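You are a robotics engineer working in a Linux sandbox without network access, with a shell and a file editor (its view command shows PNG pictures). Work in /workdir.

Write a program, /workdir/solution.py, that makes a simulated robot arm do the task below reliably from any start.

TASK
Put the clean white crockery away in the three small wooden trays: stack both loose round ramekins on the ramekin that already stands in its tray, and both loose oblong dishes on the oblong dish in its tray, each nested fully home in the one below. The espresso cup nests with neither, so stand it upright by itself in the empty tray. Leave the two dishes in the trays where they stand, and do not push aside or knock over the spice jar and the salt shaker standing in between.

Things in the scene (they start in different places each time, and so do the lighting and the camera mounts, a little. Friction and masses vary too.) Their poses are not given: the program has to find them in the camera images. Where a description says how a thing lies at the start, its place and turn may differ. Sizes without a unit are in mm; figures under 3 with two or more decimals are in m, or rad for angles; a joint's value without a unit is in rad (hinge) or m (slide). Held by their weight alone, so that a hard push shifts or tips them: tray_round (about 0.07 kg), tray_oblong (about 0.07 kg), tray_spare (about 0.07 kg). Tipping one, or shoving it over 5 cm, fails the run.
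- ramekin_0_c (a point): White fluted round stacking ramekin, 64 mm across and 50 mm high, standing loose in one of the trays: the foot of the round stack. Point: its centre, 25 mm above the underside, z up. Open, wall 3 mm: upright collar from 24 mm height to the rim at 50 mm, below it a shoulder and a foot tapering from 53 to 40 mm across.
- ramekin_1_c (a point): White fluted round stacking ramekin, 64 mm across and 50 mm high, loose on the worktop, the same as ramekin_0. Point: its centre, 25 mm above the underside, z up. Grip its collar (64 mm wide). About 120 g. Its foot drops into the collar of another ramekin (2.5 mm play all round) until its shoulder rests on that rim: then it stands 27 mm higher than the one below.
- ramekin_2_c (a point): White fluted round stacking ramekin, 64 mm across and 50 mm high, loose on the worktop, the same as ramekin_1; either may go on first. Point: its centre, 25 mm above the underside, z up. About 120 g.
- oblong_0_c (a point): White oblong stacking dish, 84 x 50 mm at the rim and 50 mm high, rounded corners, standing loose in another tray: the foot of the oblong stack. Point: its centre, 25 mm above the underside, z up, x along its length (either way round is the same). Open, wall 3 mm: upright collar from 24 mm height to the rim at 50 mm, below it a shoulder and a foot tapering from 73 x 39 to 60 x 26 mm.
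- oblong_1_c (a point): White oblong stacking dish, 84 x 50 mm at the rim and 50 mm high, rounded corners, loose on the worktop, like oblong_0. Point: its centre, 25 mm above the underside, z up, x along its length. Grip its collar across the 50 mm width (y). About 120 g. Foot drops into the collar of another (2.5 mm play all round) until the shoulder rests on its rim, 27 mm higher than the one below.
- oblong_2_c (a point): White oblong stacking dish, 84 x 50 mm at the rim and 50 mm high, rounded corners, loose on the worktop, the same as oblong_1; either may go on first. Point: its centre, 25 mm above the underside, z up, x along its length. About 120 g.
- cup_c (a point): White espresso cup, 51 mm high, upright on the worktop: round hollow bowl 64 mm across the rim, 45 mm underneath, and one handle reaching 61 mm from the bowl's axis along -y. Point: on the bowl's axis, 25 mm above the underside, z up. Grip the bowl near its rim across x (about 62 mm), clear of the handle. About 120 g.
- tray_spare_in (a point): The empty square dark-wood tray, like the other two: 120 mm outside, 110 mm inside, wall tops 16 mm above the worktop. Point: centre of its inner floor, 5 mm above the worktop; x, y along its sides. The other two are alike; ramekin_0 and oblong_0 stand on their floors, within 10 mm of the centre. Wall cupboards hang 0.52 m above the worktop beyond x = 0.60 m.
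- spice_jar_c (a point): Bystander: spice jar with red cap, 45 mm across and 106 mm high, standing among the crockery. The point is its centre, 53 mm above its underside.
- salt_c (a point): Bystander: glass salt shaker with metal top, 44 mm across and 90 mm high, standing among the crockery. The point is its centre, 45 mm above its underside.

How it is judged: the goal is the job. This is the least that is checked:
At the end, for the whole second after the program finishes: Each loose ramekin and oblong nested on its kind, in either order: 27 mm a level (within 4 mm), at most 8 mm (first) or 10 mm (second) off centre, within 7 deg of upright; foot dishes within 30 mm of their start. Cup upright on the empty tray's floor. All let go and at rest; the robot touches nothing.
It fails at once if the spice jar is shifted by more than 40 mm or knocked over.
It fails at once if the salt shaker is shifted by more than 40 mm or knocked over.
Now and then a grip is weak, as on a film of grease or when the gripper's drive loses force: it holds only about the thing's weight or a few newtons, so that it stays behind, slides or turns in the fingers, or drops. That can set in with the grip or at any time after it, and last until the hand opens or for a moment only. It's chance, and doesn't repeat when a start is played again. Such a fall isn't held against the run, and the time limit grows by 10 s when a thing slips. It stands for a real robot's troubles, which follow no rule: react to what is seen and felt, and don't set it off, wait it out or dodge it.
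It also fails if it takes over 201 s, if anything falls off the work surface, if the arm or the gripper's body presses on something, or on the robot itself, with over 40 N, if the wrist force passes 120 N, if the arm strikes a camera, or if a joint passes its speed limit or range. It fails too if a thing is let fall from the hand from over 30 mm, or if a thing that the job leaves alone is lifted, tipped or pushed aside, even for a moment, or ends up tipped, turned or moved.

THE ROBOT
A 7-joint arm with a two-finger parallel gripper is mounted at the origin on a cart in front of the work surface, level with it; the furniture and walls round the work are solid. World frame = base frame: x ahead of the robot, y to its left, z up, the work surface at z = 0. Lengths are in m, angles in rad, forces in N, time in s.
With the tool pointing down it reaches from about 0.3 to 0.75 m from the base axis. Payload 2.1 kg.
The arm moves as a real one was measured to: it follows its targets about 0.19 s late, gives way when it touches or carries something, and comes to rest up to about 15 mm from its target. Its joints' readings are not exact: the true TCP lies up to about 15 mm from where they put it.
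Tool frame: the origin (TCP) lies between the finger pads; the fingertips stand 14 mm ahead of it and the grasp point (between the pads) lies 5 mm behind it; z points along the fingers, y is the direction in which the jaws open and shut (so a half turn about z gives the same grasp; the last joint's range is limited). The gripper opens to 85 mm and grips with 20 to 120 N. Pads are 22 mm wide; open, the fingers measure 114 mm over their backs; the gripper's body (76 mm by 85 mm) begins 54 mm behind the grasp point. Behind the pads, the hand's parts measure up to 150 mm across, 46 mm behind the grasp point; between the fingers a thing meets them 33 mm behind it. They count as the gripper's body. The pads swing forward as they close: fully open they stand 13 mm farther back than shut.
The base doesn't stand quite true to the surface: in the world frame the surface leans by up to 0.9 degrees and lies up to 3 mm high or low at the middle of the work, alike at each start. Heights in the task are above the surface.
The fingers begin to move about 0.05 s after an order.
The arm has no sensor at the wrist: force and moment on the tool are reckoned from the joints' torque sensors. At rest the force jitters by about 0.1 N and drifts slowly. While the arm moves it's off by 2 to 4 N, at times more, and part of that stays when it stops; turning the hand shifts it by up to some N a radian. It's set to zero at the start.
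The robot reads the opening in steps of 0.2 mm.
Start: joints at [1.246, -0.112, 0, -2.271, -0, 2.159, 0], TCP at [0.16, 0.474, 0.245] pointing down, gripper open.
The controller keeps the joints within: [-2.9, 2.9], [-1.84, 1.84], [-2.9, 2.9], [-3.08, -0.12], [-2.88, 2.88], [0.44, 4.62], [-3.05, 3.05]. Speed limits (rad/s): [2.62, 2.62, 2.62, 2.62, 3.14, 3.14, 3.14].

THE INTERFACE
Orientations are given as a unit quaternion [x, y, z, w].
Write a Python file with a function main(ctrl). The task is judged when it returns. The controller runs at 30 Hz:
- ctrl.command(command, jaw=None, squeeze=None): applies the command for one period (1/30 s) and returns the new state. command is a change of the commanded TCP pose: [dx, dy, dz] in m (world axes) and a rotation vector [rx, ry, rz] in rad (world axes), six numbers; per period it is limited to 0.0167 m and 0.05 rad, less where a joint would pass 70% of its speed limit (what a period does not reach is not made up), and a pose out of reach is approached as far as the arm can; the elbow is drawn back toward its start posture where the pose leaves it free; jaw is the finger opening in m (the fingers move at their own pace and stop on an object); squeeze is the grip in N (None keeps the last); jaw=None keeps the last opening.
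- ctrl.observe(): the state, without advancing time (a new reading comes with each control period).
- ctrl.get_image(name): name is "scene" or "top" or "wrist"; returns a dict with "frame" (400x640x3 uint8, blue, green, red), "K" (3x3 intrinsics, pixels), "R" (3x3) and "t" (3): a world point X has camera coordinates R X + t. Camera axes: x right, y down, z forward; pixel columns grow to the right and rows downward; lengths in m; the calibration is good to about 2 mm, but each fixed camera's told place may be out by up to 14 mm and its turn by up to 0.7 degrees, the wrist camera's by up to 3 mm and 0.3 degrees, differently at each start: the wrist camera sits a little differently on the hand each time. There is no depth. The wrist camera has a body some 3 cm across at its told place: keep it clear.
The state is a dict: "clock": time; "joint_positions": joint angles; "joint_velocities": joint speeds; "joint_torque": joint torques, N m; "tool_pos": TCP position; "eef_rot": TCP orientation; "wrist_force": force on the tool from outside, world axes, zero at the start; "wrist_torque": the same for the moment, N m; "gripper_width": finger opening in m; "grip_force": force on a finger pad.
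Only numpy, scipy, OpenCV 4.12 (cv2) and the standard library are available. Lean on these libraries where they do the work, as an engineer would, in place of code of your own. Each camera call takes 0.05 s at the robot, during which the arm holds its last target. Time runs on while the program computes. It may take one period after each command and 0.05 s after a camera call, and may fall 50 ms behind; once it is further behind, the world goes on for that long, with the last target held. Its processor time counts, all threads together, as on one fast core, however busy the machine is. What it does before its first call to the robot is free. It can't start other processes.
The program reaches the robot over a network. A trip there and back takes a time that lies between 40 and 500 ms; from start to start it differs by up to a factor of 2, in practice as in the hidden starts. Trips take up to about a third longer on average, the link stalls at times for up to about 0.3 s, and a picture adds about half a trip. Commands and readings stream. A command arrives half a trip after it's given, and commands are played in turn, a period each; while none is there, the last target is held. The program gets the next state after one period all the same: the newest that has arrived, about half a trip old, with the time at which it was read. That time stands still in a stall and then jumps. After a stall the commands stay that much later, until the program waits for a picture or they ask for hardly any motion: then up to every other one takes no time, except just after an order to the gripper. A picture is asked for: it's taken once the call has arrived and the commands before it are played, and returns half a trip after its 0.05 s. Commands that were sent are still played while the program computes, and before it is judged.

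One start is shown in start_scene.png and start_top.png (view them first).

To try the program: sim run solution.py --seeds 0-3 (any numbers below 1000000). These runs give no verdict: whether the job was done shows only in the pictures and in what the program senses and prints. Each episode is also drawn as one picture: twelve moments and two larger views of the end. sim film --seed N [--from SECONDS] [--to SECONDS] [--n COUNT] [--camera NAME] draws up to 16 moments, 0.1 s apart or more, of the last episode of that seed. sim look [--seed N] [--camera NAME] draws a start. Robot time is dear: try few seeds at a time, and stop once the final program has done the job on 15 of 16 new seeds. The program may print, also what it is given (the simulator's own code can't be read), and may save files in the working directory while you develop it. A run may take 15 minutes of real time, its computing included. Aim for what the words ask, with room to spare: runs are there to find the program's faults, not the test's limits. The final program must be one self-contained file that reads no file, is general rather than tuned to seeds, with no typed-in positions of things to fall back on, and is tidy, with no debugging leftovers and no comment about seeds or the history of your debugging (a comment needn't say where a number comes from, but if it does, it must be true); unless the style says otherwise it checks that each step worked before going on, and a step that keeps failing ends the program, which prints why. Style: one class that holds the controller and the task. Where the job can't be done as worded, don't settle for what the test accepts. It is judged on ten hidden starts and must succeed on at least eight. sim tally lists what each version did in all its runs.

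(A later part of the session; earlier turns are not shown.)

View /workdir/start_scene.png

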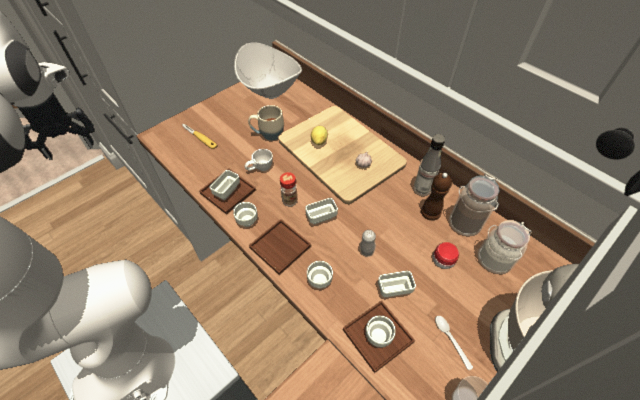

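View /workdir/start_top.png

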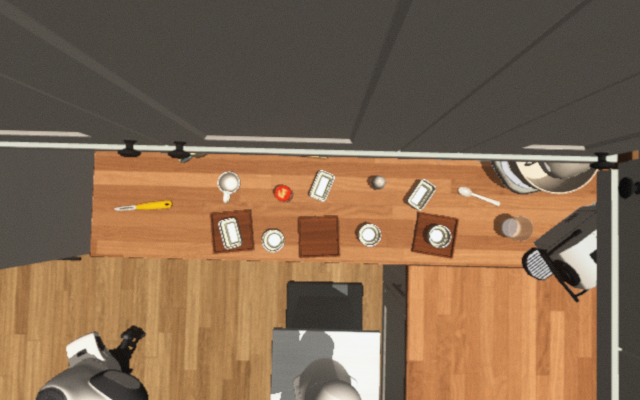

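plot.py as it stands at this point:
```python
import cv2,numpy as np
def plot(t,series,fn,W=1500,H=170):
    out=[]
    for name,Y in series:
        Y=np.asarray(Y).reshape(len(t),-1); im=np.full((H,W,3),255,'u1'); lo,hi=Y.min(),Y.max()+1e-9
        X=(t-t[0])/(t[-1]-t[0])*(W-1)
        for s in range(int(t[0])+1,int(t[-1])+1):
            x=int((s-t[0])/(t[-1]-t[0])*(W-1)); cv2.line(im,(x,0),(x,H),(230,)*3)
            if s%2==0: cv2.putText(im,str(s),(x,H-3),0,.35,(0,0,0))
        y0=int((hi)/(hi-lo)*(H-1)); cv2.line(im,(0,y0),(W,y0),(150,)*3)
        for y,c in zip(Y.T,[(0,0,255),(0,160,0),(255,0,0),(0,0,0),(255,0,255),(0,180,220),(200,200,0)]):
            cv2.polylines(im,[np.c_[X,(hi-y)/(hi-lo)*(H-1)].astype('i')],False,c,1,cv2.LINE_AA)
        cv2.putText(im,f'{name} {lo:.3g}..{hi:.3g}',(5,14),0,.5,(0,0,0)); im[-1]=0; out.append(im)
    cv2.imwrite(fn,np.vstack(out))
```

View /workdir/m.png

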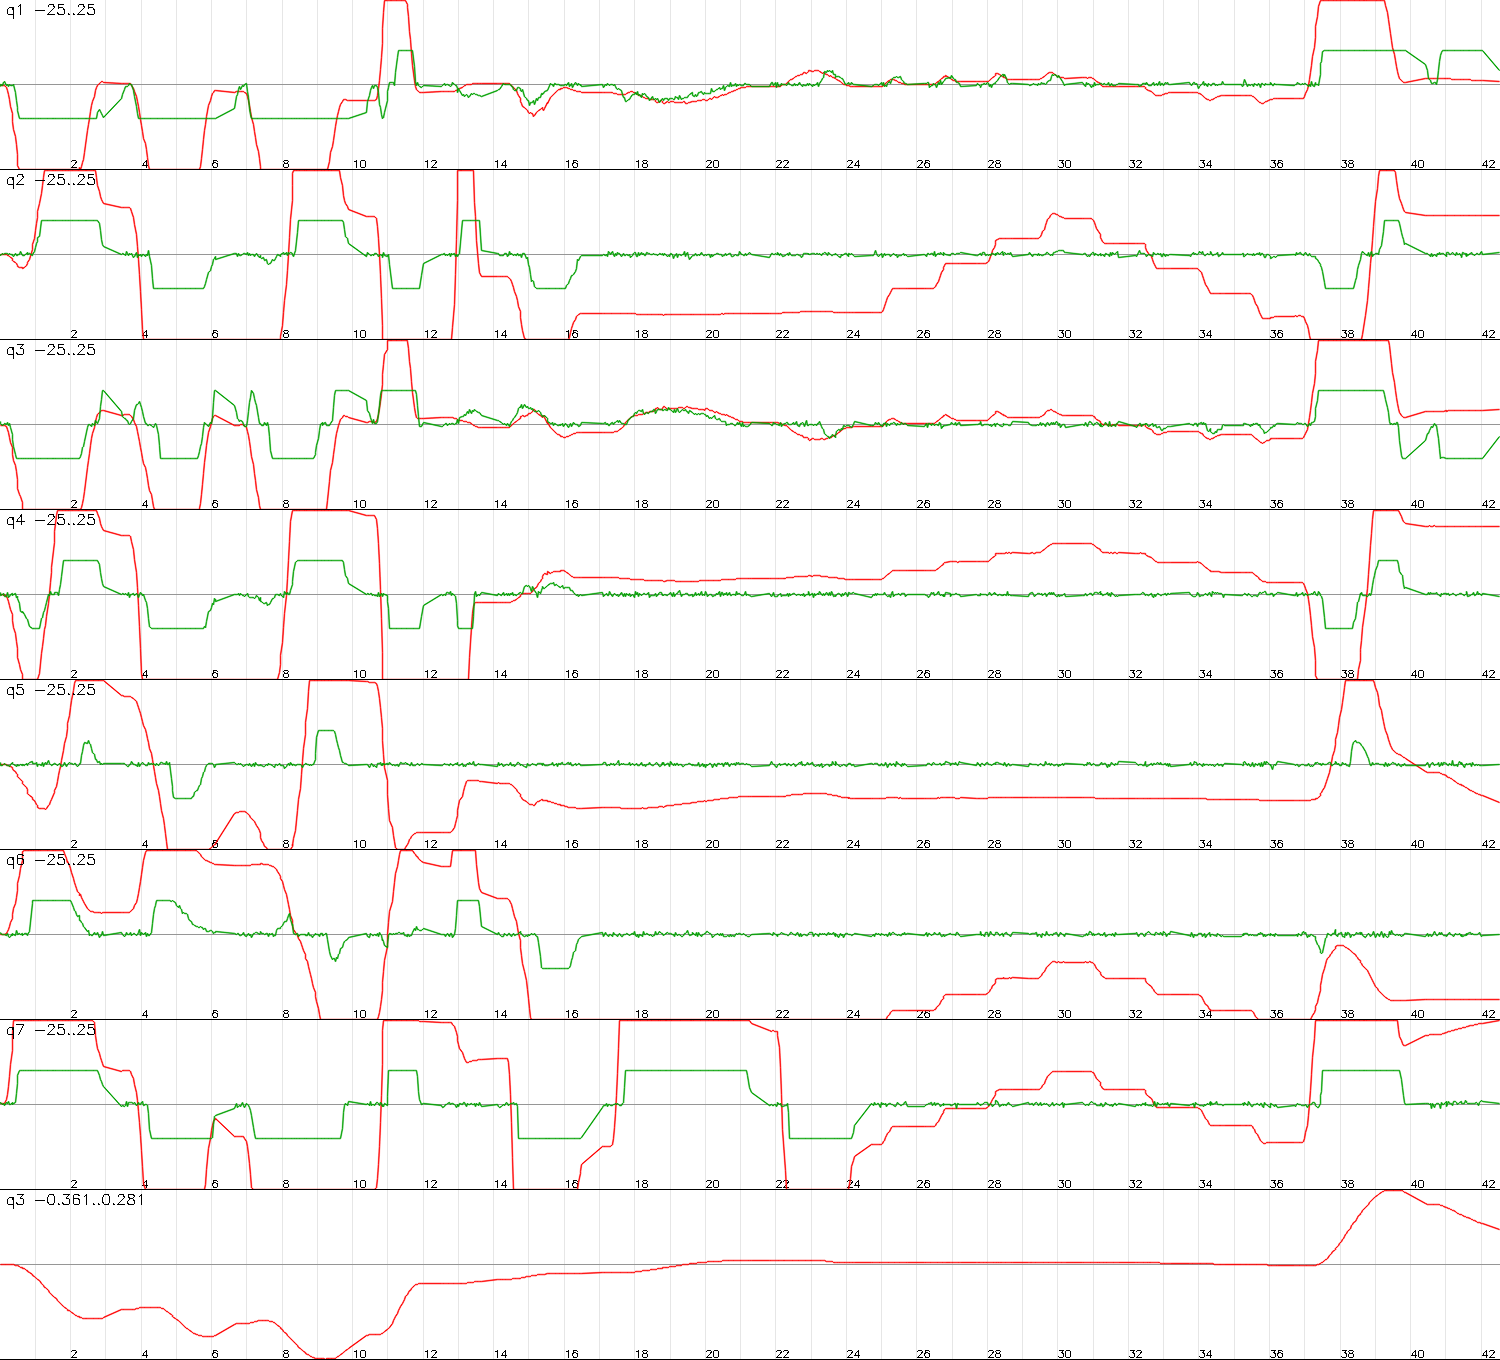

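```bash
cd /workdir; cat >> a1.py <<'E'
Kq=np.diag([40,30,50,25,35,25,10.]);Kx=np.diag([750,750,750,15,15,15.])
tau=[]
for i in range(len(t)):
    T,_,_=fk(q[i]); J=jac(q[i],T[:3,3]); tau.append((Kq+J.T@Kx@J)@E_[i])
tau=np.array(tau)
plot(t,[(f'q{k+1}',np.c_[np.clip(tau[:,k],-4,4),np.clip(qd[:,k]*20,-1,1)]) for k in range(7)],'m.png',H=200)
E
python3 a1.py >/dev/null
```

View /workdir/m.png

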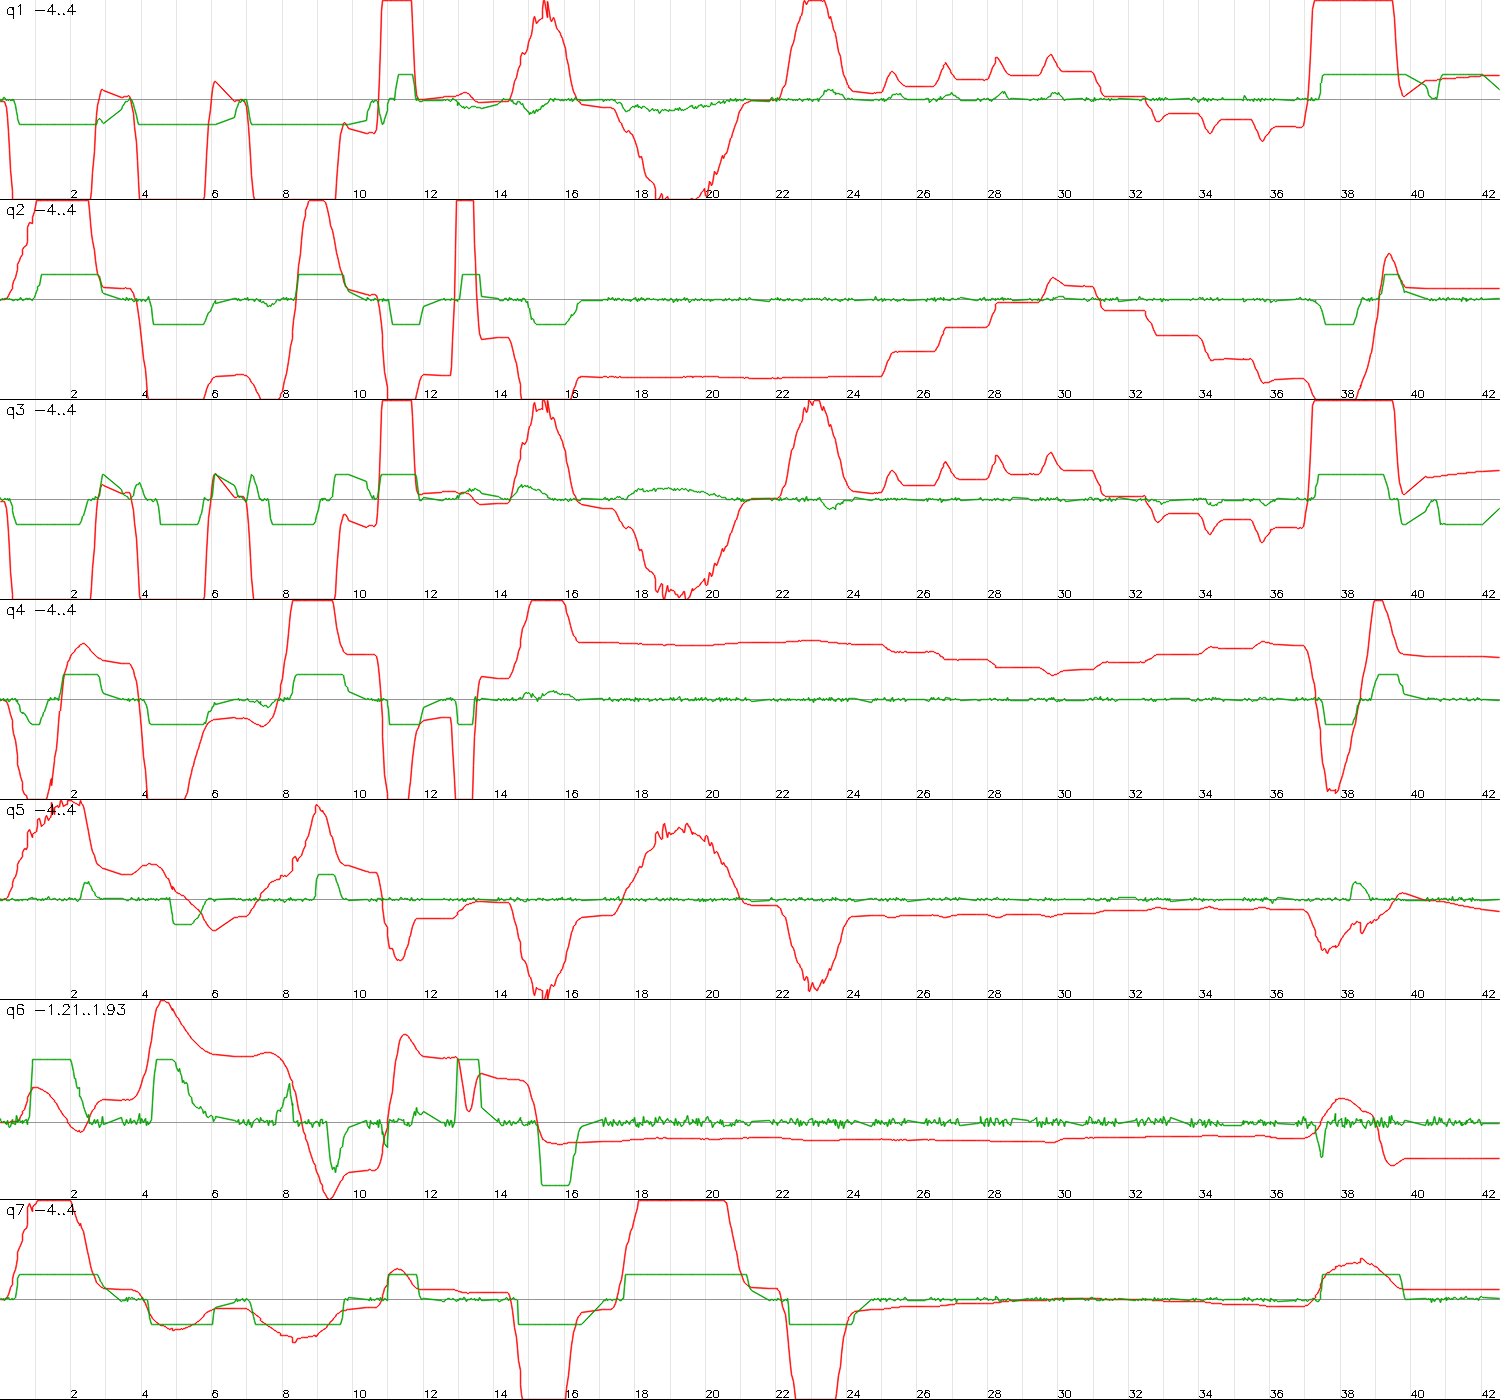

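```bash
cd /workdir; cat > a2.py <<'E'
import pickle,numpy as np,cv2
log,ims=pickle.load(open('d/p1.pkl','rb'))
a=ims[4][1]['frame'][190:310,220:350]; b=ims[2][1]['frame'][125:245,170:300]; c=ims[16][1]['frame'][175:295,255:385]
def ch(f):
    f=f.astype('f'); return cv2.cvtColor(np.clip((f[...,2]-1.12*f[...,0])*2+40,0,255).astype('u1'),8)
cv2.imwrite('m.png',cv2.resize(np.vstack([np.hstack([a,b,c]),np.hstack([ch(a),ch(b),ch(c)])]),None,fx=4,fy=4,interpolation=0))
print(a[60,95:118]); print(b[60,20:40])
E
python3 a2.py
```

View /workdir/m.png

```text
[[114 129 141]
 [114 128 139]
 [115 130 140]
 [115 130 141]
 [115 130 141]
 [112 126 137]
 [100 111 121]
 [ 87  98 107]
 [ 85  95 105]
 [ 90 101 110]
 [109 123 133]
 [116 129 141]
 [110 124 133]
 [ 92 106 119]
 [ 57  73  97]
 [ 50  67  93]
 [ 46  64  90]
 [ 49  66  92]
 [ 45  64  89]
 [ 46  65  90]
 [ 50  66  92]
 [ 48  64  91]
 [ 47  63  92]]
[[ 45  63  97]
 [ 39  56  90]
 [ 34  50  81]
 [ 31  45  71]
 [ 22  30  49]
 [ 22  28  41]
 [ 19  26  38]
 [ 20  29  42]
 [ 22  29  46]
 [ 23  33  50]
 [ 28  40  62]
 [ 37  56  86]
 [ 66  81 107]
 [137 156 174]
 [193 217 227]
 [156 176 190]
 [ 96 108 117]
 [ 78  88  96]
 [ 78  88  95]
 [ 78  87  95]]
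```

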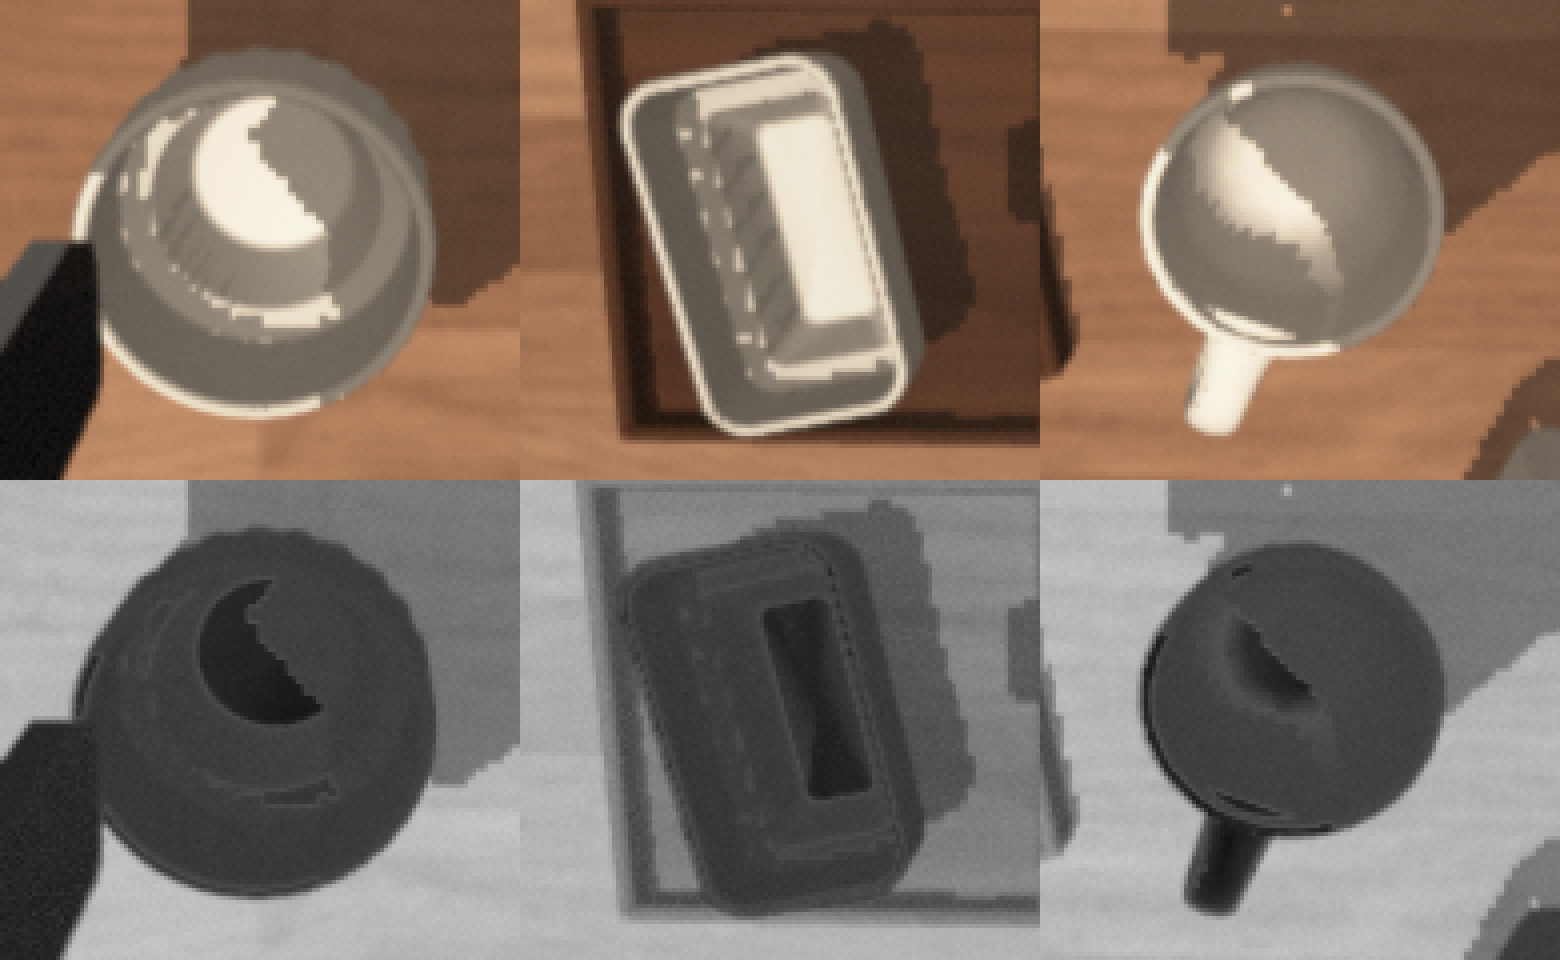

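```bash
cd /workdir; cat > vis.py <<'E'
import cv2, numpy as np
from scipy.optimize import least_squares
from scipy.spatial.transform import Rotation
HALF={'ramekin':(.032,.032,.032),'oblong':(.042,.025,.011),'cup':(.032,.032,.032)}
def outline(kind, inset=.0015, n=72):
    a,b,r=HALF[kind]
    t=np.linspace(0,2*np.pi,721)+1e-6
    nrm=np.c_[np.cos(t),np.sin(t)]
    pts=np.sign(nrm)*[a-r,b-r]+(r-inset)*nrm
    s=np.r_[0,np.cumsum(np.linalg.norm(np.diff(pts,axis=0),axis=1))]
    at=(np.arange(n)+.5)/n*s[-1]
    f=lambda v:np.c_[np.interp(at,s,v[:,0]),np.interp(at,s,v[:,1]),np.zeros(n)]
    return f(pts),f(nrm)
def project(im,X):
    P=(X@im['R'].T+im['t'])@im['K'].T
    return P[...,:2]/P[...,2:]
def sample(img,uv):
    uv=uv.astype(np.float32); return cv2.remap(img,uv[...,0],uv[...,1],cv2.INTER_LINEAR)
def prep(im):
    f=im['frame']; hsv=cv2.cvtColor(cv2.blur(f,(2,2)) if 0 else f,cv2.COLOR_BGR2HSV)
    im['blue']=cv2.GaussianBlur(f[...,0].astype('f'),(0,0),.6)
    lg=np.log(im['blue']+10)
    th=cv2.morphologyEx(lg,cv2.MORPH_TOPHAT,cv2.getStructuringElement(cv2.MORPH_ELLIPSE,(11,11)))
    im['white']=((hsv[...,1]<85)&(hsv[...,2]>60)).astype('f')
    im['ridge']=cv2.GaussianBlur(np.clip(th/.15,0,1)*im['white'],(0,0),1.0)
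    im['dark']=cv2.dilate((hsv[...,2]<35).astype('u1'),np.ones((5,5))).astype('f')
    return im
def search(im,kind,centre,yaw,dxy,dzs,dyaws):
    pts,_=outline(kind,n=48); res=.001; h=int((dxy+.045)/res)
    g=np.arange(-h,h+1)*res; best=(-1,)
    for dz in dzs:
        G=np.stack(np.broadcast_arrays(centre[0]+g[None],centre[1]+g[:,None],centre[2]+dz),-1)
        o=sample(im['ridge'],project(im,G))
        for dy in dyaws:
            k=np.zeros((91,91),'f'); p=np.rint(Rotation.from_euler('z',yaw+dy).apply(pts)/res).astype(int)+45
            k[p[:,1],p[:,0]]=1/len(p)
            _,v,_,(i,j)=cv2.minMaxLoc(cv2.matchTemplate(o,k,cv2.TM_CCORR))
            if v>best[0]: best=(v,G[j+45,i+45],yaw+dy)
    return best
def refine(im,kind,pose_of,x,prior=None):
    pts,nrm=outline(kind); x=np.array(x,float)
    for win in (.003,.002,.0015):
        c,R=pose_of(x); off=np.arange(-win-.003,win+.00301,.00025)
        uv=project(im,c+(pts[:,None]+nrm[:,None]*off[:,None])@R.T)
        pr=sample(im['blue'],uv); k=12
        mid=(pr[:,k-2:-k-2]+pr[:,k:-k]+pr[:,k+2:-k+2])/3
        l,r=pr[:,:-2*k],pr[:,2*k:]
        resp=np.minimum(mid-l,mid-r)/(mid+10)
        i=resp.argmax(1); rows=np.arange(len(i))
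        top=resp[rows,i]
        w=np.clip(resp-.7*top[:,None],0,None)*(abs(np.arange(resp.shape[1])-i[:,None])<=6)+1e-9
        d=(w*off[k:-k]).sum(1)/w.sum(1)
        hit=project(im,c+(pts+nrm*d[:,None])@R.T)
        ok=(top>.04)&(sample(im['white'],hit[None])[0]>.5)&(i>0)&(i<resp.shape[1]-1)
        if ok.sum()<10: return x,0,9
        tan=project(im,c+(pts+np.cross([0,0,1e-3],nrm))@R.T)-project(im,c+pts@R.T)
        n2=tan[:,::-1]*[1,-1]/np.linalg.norm(tan,axis=1)[:,None]
        def res(x):
            c,R=pose_of(x); return ((project(im,c+pts[ok]@R.T)-hit[ok])*n2[ok]).sum(1)
        sol=least_squares(res,x,loss='cauchy',f_scale=.5,x_scale='jac',max_nfev=15); x=sol.x
    im['hit']=hit[ok]
    return x,(abs(sol.fun)<1).sum()/len(pts),np.sqrt(np.mean(np.minimum(sol.fun**2,1)))
E
cat > a3.py <<'E'
import pickle,time
from vis import *
np.set_printoptions(precision=1,suppress=True)
log,ims=pickle.load(open('d/p1.pkl','rb'))
T=[('ramekin',(.436,-.165,.05),0),('ramekin',(.432,.058,.055),0),('cup',(.429,.185,.051),0),('ramekin',(.537,-.261,.05),0),('oblong',(.417,-.353,.055),.19),('oblong',(.519,.273,.05),1.14)]
for kind,c,yaw in T:
    print(kind,c)
    for tag,im,s in ims:
        uv=project(im,np.array(c))
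        if not(30<uv[0]<610 and 0<uv[1]<330):continue
        t0=time.process_time();prep(im)
        v,p,y=search(im,kind,np.array(c),yaw,.035,np.arange(-.02,.021,.008),[-.1,0,.1] if kind=='oblong' else [0])
        pose=lambda x:(x[:3],Rotation.from_euler('z',x[3] if kind=='oblong' else 0).as_matrix())
        x,f,r=refine(im,kind,pose,np.r_[p,y] if kind=='oblong' else p)
        print('  ',tag,uv,round(v,2),p*1e3,x*1e3,round(f,2),round(r,2),round(time.process_time()-t0,3),'q3 %.2f'%s['joint_positions'][2])
E
python3 a3.py
```

```text
ramekin (0.436, -0.165, 0.05)
   b [ 93.3 187.7] 0.93 [ 461. -193.   54.] [ 460.4 -191.8   55.9] 0.82 0.45 0.061 q3 -0.23
   c [473.3 185.4] 0.72 [ 457. -200.   54.] [ 458.  -198.5   51.2] 0.72 0.29 0.045 q3 -0.27
   d [321.9 191.5] 0.79 [ 459. -197.   54.] [ 458.7 -196.9   56.4] 0.76 0.32 0.05 q3 -0.08
   e [325.2 222.1] 0.69 [ 459. -195.   54.] [ 457.8 -194.9   56.3] 0.58 0.44 0.053 q3 -0.06
   f [334.  202.1] 0.89 [ 459. -191.   54.] [ 458.5 -191.8   56. ] 0.82 0.33 0.05 q3 -0.03
   g [319.3 206.7] 0.85 [ 455. -198.   54.] [ 454.5 -196.8   56.5] 0.74 0.35 0.054 q3 0.01
   h [325.1 200.7] 0.8 [ 459. -196.   54.] [ 458.  -195.7   56.9] 0.74 0.39 0.05 q3 0.00
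   i [323.1 200. ] 0.8 [ 459. -196.   54.] [ 458.1 -195.7   56.9] 0.75 0.34 0.052 q3 0.00
   i [321.1 199.3] 0.81 [ 459. -196.   54.] [ 457.9 -195.6   57.2] 0.76 0.38 0.054 q3 0.00
   i [318.9 198.6] 0.82 [ 459. -196.   54.] [ 458.  -195.5   57.1] 0.76 0.37 0.056 q3 0.00
   i [316.5 198.5] 0.81 [ 459. -196.   54.] [ 457.9 -195.4   57.2] 0.76 0.35 0.052 q3 0.00
   j [316.5 198.5] 0.81 [ 459. -196.   54.] [ 458.  -195.4   57.2] 0.76 0.35 0.052 q3 0.00
   j [317.4 198.8] 0.82 [ 459. -196.   54.] [ 458.  -195.4   57.1] 0.76 0.34 0.054 q3 0.00
   j [319.5 199.2] 0.8 [ 459. -196.   54.] [ 457.9 -195.5   57.2] 0.76 0.38 0.052 q3 -0.00
   j [321.5 199.2] 0.82 [ 459. -196.   54.] [ 457.9 -195.5   57.2] 0.79 0.34 0.048 q3 -0.00
ramekin (0.432, 0.058, 0.055)
   a [ 47.2 177.1] 0.88 [460.  31.  51.] [457.9  37.4  57.5] 0.83 0.5 0.053 q3 -0.17
   b [331.4 180. ] 0.87 [460.  34.  59.] [460.3  34.   57.7] 0.75 0.34 0.046 q3 -0.23
   d [560.3 190. ] 0.86 [460.  33.  51.] [459.1  30.4  53.4] 0.81 0.33 0.046 q3 -0.08
   h [604.4 192.2] 0.9 [460.  35.  51.] [458.4  31.2  54.6] 0.85 0.43 0.054 q3 0.00
   i [602.3 192.6] 0.91 [460.  35.  51.] [458.3  31.1  54.7] 0.85 0.44 0.052 q3 0.00
   i [600.2 192.9] 0.91 [460.  35.  51.] [458.3  31.3  54.7] 0.83 0.44 0.05 q3 0.00
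   i [597.9 193.2] 0.92 [460.  35.  51.] [458.6  31.7  54.4] 0.85 0.44 0.055 q3 0.00
   i [595.9 194.2] 0.91 [460.  35.  51.] [458.5  31.6  54.6] 0.85 0.42 0.057 q3 0.00
   j [595.9 194.2] 0.91 [460.  35.  51.] [458.5  31.5  54.6] 0.85 0.42 0.05 q3 0.00
   j [596.8 194.1] 0.91 [460.  35.  51.] [458.5  31.5  54.6] 0.85 0.43 0.05 q3 0.00
   j [598.9 193.5] 0.91 [460.  35.  51.] [458.4  31.3  54.8] 0.83 0.45 0.051 q3 -0.00
   j [600.7 192.6] 0.91 [460.  35.  51.] [458.3  31.2  54.8] 0.83 0.45 0.052 q3 -0.00
   k [187.6 209.5] 0.82 [459.  36.  59.] [458.6  36.9  60.3] 0.74 0.4 0.046 q3 0.23
   l [185.  210.8] 0.83 [459.  36.  59.] [458.6  36.8  60.2] 0.72 0.39 0.045 q3 0.13
cup (0.429, 0.185, 0.051)
   a [183.4 176.4] 0.79 [448. 169.  55.] [448.4 167.2  52.8] 0.75 0.36 0.043 q3 -0.17
   b [468.8 173.5] 0.73 [450. 163.  55.] [449.9 163.   54.3] 0.74 0.32 0.041 q3 -0.23
   k [339.6 206.4] 0.83 [449. 167.  55.] [447.5 166.5  57.8] 0.88 0.34 0.043 q3 0.23
   l [337.1 207.1] 0.77 [448. 167.  55.] [447.6 166.5  57.5] 0.69 0.33 0.044 q3 0.13
ramekin (0.537, -0.261, 0.05)
   c [365.3 281. ] 0.68 [ 562. -296.   54.] [ 558.7 -297.7   58.1] 0.76 0.22 0.045 q3 -0.27
   d [227.1 287.2] 0.29 [ 558. -294.   62.] [ 552.1 -288.4   72.8] 0.26 0.35 0.044 q3 -0.08
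   f [167.5 139.1] 0.83 [ 559. -290.   62.] [ 559.5 -290.    62. ] 0.75 0.38 0.045 q3 -0.03
   h [222.4 308.2] 0.25 [ 530. -250.   30.] [ 530. -250.   30.] 0 9 0.03 q3 0.00
   i [220.1 307.3] 0.25 [ 531. -248.   30.] [ 531. -248.   30.] 0 9 0.03 q3 0.00
   i [217.8 306.4] 0.25 [ 532. -246.   30.] [ 532. -246.   30.] 0 9 0.03 q3 0.00
   i [215.3 305.5] 0.25 [ 533. -244.   30.] [ 533. -244.   30.] 0 9 0.031 q3 0.00
   i [212.1 305.5] 0.25 [ 533. -241.   30.] [ 533. -241.   30.] 0 9 0.031 q3 0.00
   j [212.1 305.5] 0.25 [ 533. -241.   30.] [ 533. -241.   30.] 0 9 0.031 q3 0.00
   j [213.2 305.9] 0.25 [ 533. -242.   30.] [ 533. -242.   30.] 0 9 0.03 q3 0.00
   j [215.6 306.4] 0.25 [ 532. -244.   30.] [ 532. -244.   30.] 0 9 0.031 q3 -0.00
   j [218.1 306.5] 0.25 [ 532. -246.   30.] [ 532. -246.   30.] 0 9 0.032 q3 -0.00
oblong (0.417, -0.353, 0.055)
   c [269.9 166.1] 0.77 [ 437. -388.   59.] [ 435.9 -388.    61.3  176.5] 0.76 0.33 0.072 q3 -0.27
   d [111.9 170.6] 0.88 [ 436. -383.   67.] [ 436.9 -384.6   65.1  161.2] 0.96 0.4 0.07 q3 -0.08
   e [ 43.1 195.5] 0.43 [ 439. -388.   59.] [ 426.7 -364.8   81.   161.9] 0.42 0.37 0.071 q3 -0.06
   h [ 86.3 183.7] 0.82 [ 436. -381.   67.] [ 436.2 -381.8   66.7  154. ] 0.71 0.52 0.072 q3 0.00
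   i [ 84.  182.1] 0.81 [ 436. -381.   67.] [ 436.2 -381.7   66.6  155.1] 0.71 0.53 0.075 q3 0.00
   i [ 81.6 180.5] 0.79 [ 436. -381.   67.] [ 436.2 -381.6   66.7  153.3] 0.71 0.53 0.073 q3 0.00
   i [ 78.9 178.7] 0.77 [ 436. -381.   67.] [ 436.2 -381.4   66.8  152.2] 0.67 0.54 0.07 q3 0.00
   i [ 75.3 177.5] 0.74 [ 436. -381.   67.] [ 436.2 -381.5   66.6  150.2] 0.67 0.54 0.067 q3 0.00
   j [ 75.3 177.5] 0.74 [ 436. -381.   67.] [ 436.2 -381.5   66.6  150.3] 0.67 0.54 0.067 q3 0.00
   j [ 76.3 178.2] 0.74 [ 436. -381.   67.] [ 436.2 -381.5   66.7  150.2] 0.67 0.52 0.069 q3 0.00
   j [ 78.9 179.6] 0.77 [ 436. -381.   67.] [ 436.2 -381.5   66.7  153.4] 0.68 0.54 0.073 q3 -0.00
   j [ 81.7 180.5] 0.79 [ 436. -381.   67.] [ 436.3 -381.6   66.7  153. ] 0.69 0.53 0.071 q3 -0.00
oblong (0.519, 0.273, 0.05)
   a [278.4 264.7] 0.66 [542. 248.  62.] [ 552.5  245.7   48.4 1112. ] 0.44 0.23 0.059 q3 -0.17
   b [545.8 260.9] 0.48 [551. 253.  54.] [ 548.3  247.8   60.1 1160.4] 0.43 0.4 0.053 q3 -0.23
   k [429.8 298.7] 0.32 [551. 269.  30.] [ 684.6  308.8 -140.2 1120.2] 0.42 0.2 0.056 q3 0.23
   l [427.5 298.9] 0.16 [542. 306.  54.] [ 542.  306.   54. 1140.] 0 9 0.051 q3 0.13
```

```bash
cd /workdir; cat > probe2.py <<'E'
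import numpy as np, pickle, time
from scipy.spatial.transform import Rotation as Ro
np.set_printoptions(precision=4,suppress=True)
def down(y): 
    c,s=np.cos(y),np.sin(y); return Ro.from_matrix([[c,s,0],[s,-c,0],[0,0,-1]])
def main(ctrl):
    s=ctrl.observe(); P=s['tool_pos'].copy(); R=Ro.from_quat(s['eef_rot'])
    log=[];ims=[]
    def step(d,**k):
        s=ctrl.command(d,**k); log.append((P.copy(),R.as_quat(),s)); return s
    def move(p,y,v=0.2):
        nonlocal P,R
        dp=np.array(p)-P; dr=(down(y)*R.inv()).as_rotvec()
        n=int(30*max(1.5*np.linalg.norm(dp)/v,1.5*np.linalg.norm(dr)/1.0,0.4))
        u=np.linspace(0,1,n+1); u=np.diff(3*u*u-2*u**3)
        for w in u:
            P=P+dp*w; R=Ro.from_rotvec(dr*w)*R
            step(np.r_[dp*w,dr*w])
    def wait(t,**k):
        for i in range(int(t*30)): s=step(np.zeros(6),**k)
    def rep(tag):
        wait(.7);s=log[-1][2]
        print(tag,round(s['clock'],2),P,(s['tool_pos']-P)*1000,np.degrees((Ro.from_quat(s['eef_rot'])*R.inv()).as_rotvec()),s['wrist_force'],s['gripper_width'],s['grip_force'])
    def look(tag):
        rep(tag); im=ctrl.get_image('wrist'); s=step(np.zeros(6)); ims.append((tag,im,s))
    def dither(A,per,n):
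        prev=np.zeros(3)
        for i in range(1,n+1):
            a=A*min(1,i/3)*min(1,(n-i)/(n*.6)); ph=2*np.pi*i/per
            d=a*np.array([np.cos(ph)*.7,np.cos(ph)*.5,np.sin(ph)]); step(np.r_[d-prev,0,0,0]); prev=d
    X=np.array([.4555,-.1935,0]); Z=np.array([0,0,1.])
    move([.45,.33,.18],0); move(X+.15*Z,0,.3); rep('arrive')
    dither(.008,6,24); rep('dith')
    move(X+.11*Z,0,.1); rep('down')
    dither(.008,6,24); rep('dith')
    move(X+.13*Z+[.004,.004,0],0,.1); rep('up')
    dither(.008,8,24); rep('dith')
    move(X+.09*Z,0,.1); rep('down')
    e=log[-1][2]['tool_pos']-P
    move(X+.0465*Z-e,0,.06); look('at grasp')
    wait(1,jaw=0.0,squeeze=50); look('closed')
    move(X+.125*Z,0,.1); look('lifted')
    Y=np.array([.457,.036,0])
    move(Y+.125*Z,0); look('over')
    move(Y+.11*Z,0,.05); rep('down')
    e=log[-1][2]['tool_pos']-P
    move(Y+.069*Z-e,0,.03); look('seated')
    wait(.6,jaw=.085); look('open')
    move(Y+.17*Z,0,.1); look('check')
    pickle.dump((log,ims),open('/workdir/d/p2.pkl','wb'))
E
sim run probe2.py --seeds 1; python3 -c "
import pickle,cv2,numpy as np
from plot import plot
log,ims=pickle.load(open('d/p2.pkl','rb'))
f=[i[1]['frame'] for i in ims]; f.append(f[0]*0)
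cv2.imwrite('m.png',np.vstack([np.hstack(f[i:i+2]) for i in range(0,8,2)]))
log=log[130:]
g=lambda k:np.array([l[2][k] for l in log]);P=np.array([l[0] for l in log])
plot(g('clock'),[('e',np.clip((g('tool_pos')-P)*1e3,-12,12)),('F',g('wrist_force')),('z',np.c_[P[:,2],g('tool_pos')[:,2]]),('w',g('gripper_width')),('gf',g('grip_force'))],'m2.png',H=220)
"
```

View /workdir/m.png

View /workdir/m2.png

```text
seed 1: ran (33.97 s)
  peaks (forces smoothed over 0.04 s; joint_speed as a share of its limit): {'wrist_N': 10.48, 'joint_speed': 0.2}
  printed:
    arrive 5.63 [ 0.4555 -0.1935  0.15  ] [-6.3118  0.9442  0.1701] [-0.6538  0.6834 -0.2167] [-4.8442  1.3457  1.7344] 0.085511 0.0
    dith 7.13 [ 0.4555 -0.1935  0.15  ] [-4.1442  0.5174 -1.0488] [-0.6311  0.6391 -0.158 ] [-4.6787  1.5477  0.9988] 0.085511 0.0
    down 8.36 [ 0.4555 -0.1935  0.11  ] [-2.5095 -0.6254 -0.7871] [-0.7342  1.2082 -0.237 ] [-3.4797  0.8178  2.6538] 0.085511 0.0
    dith 9.9 [ 0.4555 -0.1935  0.11  ] [-1.4163 -0.3476 -1.6913] [-0.4619  0.8822 -0.1973] [-4.1699  0.5532  1.1998] 0.085511 0.0
    up 10.98 [ 0.4595 -0.1895  0.13  ] [ 2.5652 -1.3834 -6.1332] [-0.629  -0.2912  0.3296] [-2.6094  0.7311 -1.422 ] 0.085511 0.0
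    dith 12.48 [ 0.4595 -0.1895  0.13  ] [ 2.2856 -1.2749 -4.1878] [-0.4713 -0.1961  0.2809] [-2.8499 -0.5006 -0.8208] 0.085511 0.0
    down 13.81 [ 0.4555 -0.1935  0.09  ] [-1.4606  0.4778 -0.4376] [-0.1261  0.9036 -0.2284] [-2.7145  1.2538  0.9871] 0.085511 0.0
    at grasp 15.53 [ 0.457  -0.194   0.0469] [-2.3656  0.843   0.9757] [-0.1857  0.8418 -0.1601] [-3.5533  0.167   0.9446] 0.085511 0.0
    closed 17.73 [ 0.457  -0.194   0.0469] [-1.5245  0.6244  1.6149] [-0.1841  0.674  -0.1808] [-4.9902  0.2383  2.7235] 0.062211 56.82548396958623
    lifted 20.06 [ 0.4555 -0.1935  0.125 ] [ 2.6175 -0.4006 -7.1783] [-0.3677 -0.2442 -0.2581] [-4.472  -0.6839 -3.4521] 0.062211 56.50798803087355
    over 22.93 [0.457 0.036 0.125] [ 3.559  -1.5557 -6.3497] [-0.1153  0.7915  1.0221] [-3.0678  0.6889 -0.1769] 0.062211 56.49979277740613
    down 24.61 [0.457 0.036 0.11 ] [-1.0913 -2.5713  0.0723] [-0.0842  0.8951  0.8442] [-3.6963  1.9554  0.9121] 0.062211 56.501950165664994
    seated 27.34 [0.4581 0.0386 0.0689] [-0.5844 -1.9614 12.7925] [0.1002 0.585  0.6747] [-6.9494 -0.2842  9.1402] 0.062211 57.505909042531584
    open 29.18 [0.4581 0.0386 0.0689] [-1.3811 -2.0214  0.8967] [0.0739 0.7391 0.6771] [-2.9276  0.1366  0.4937] 0.085045 0.0
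    check 31.93 [0.457 0.036 0.17 ] [ 2.739  -2.4545 -6.3148] [-0.2566 -0.4212  0.4597] [-4.8378  0.7605 -1.7437] 0.085045 0.0
seed 1 drawn, picture: /workdir/pics/film_3_1.png
1 run
```

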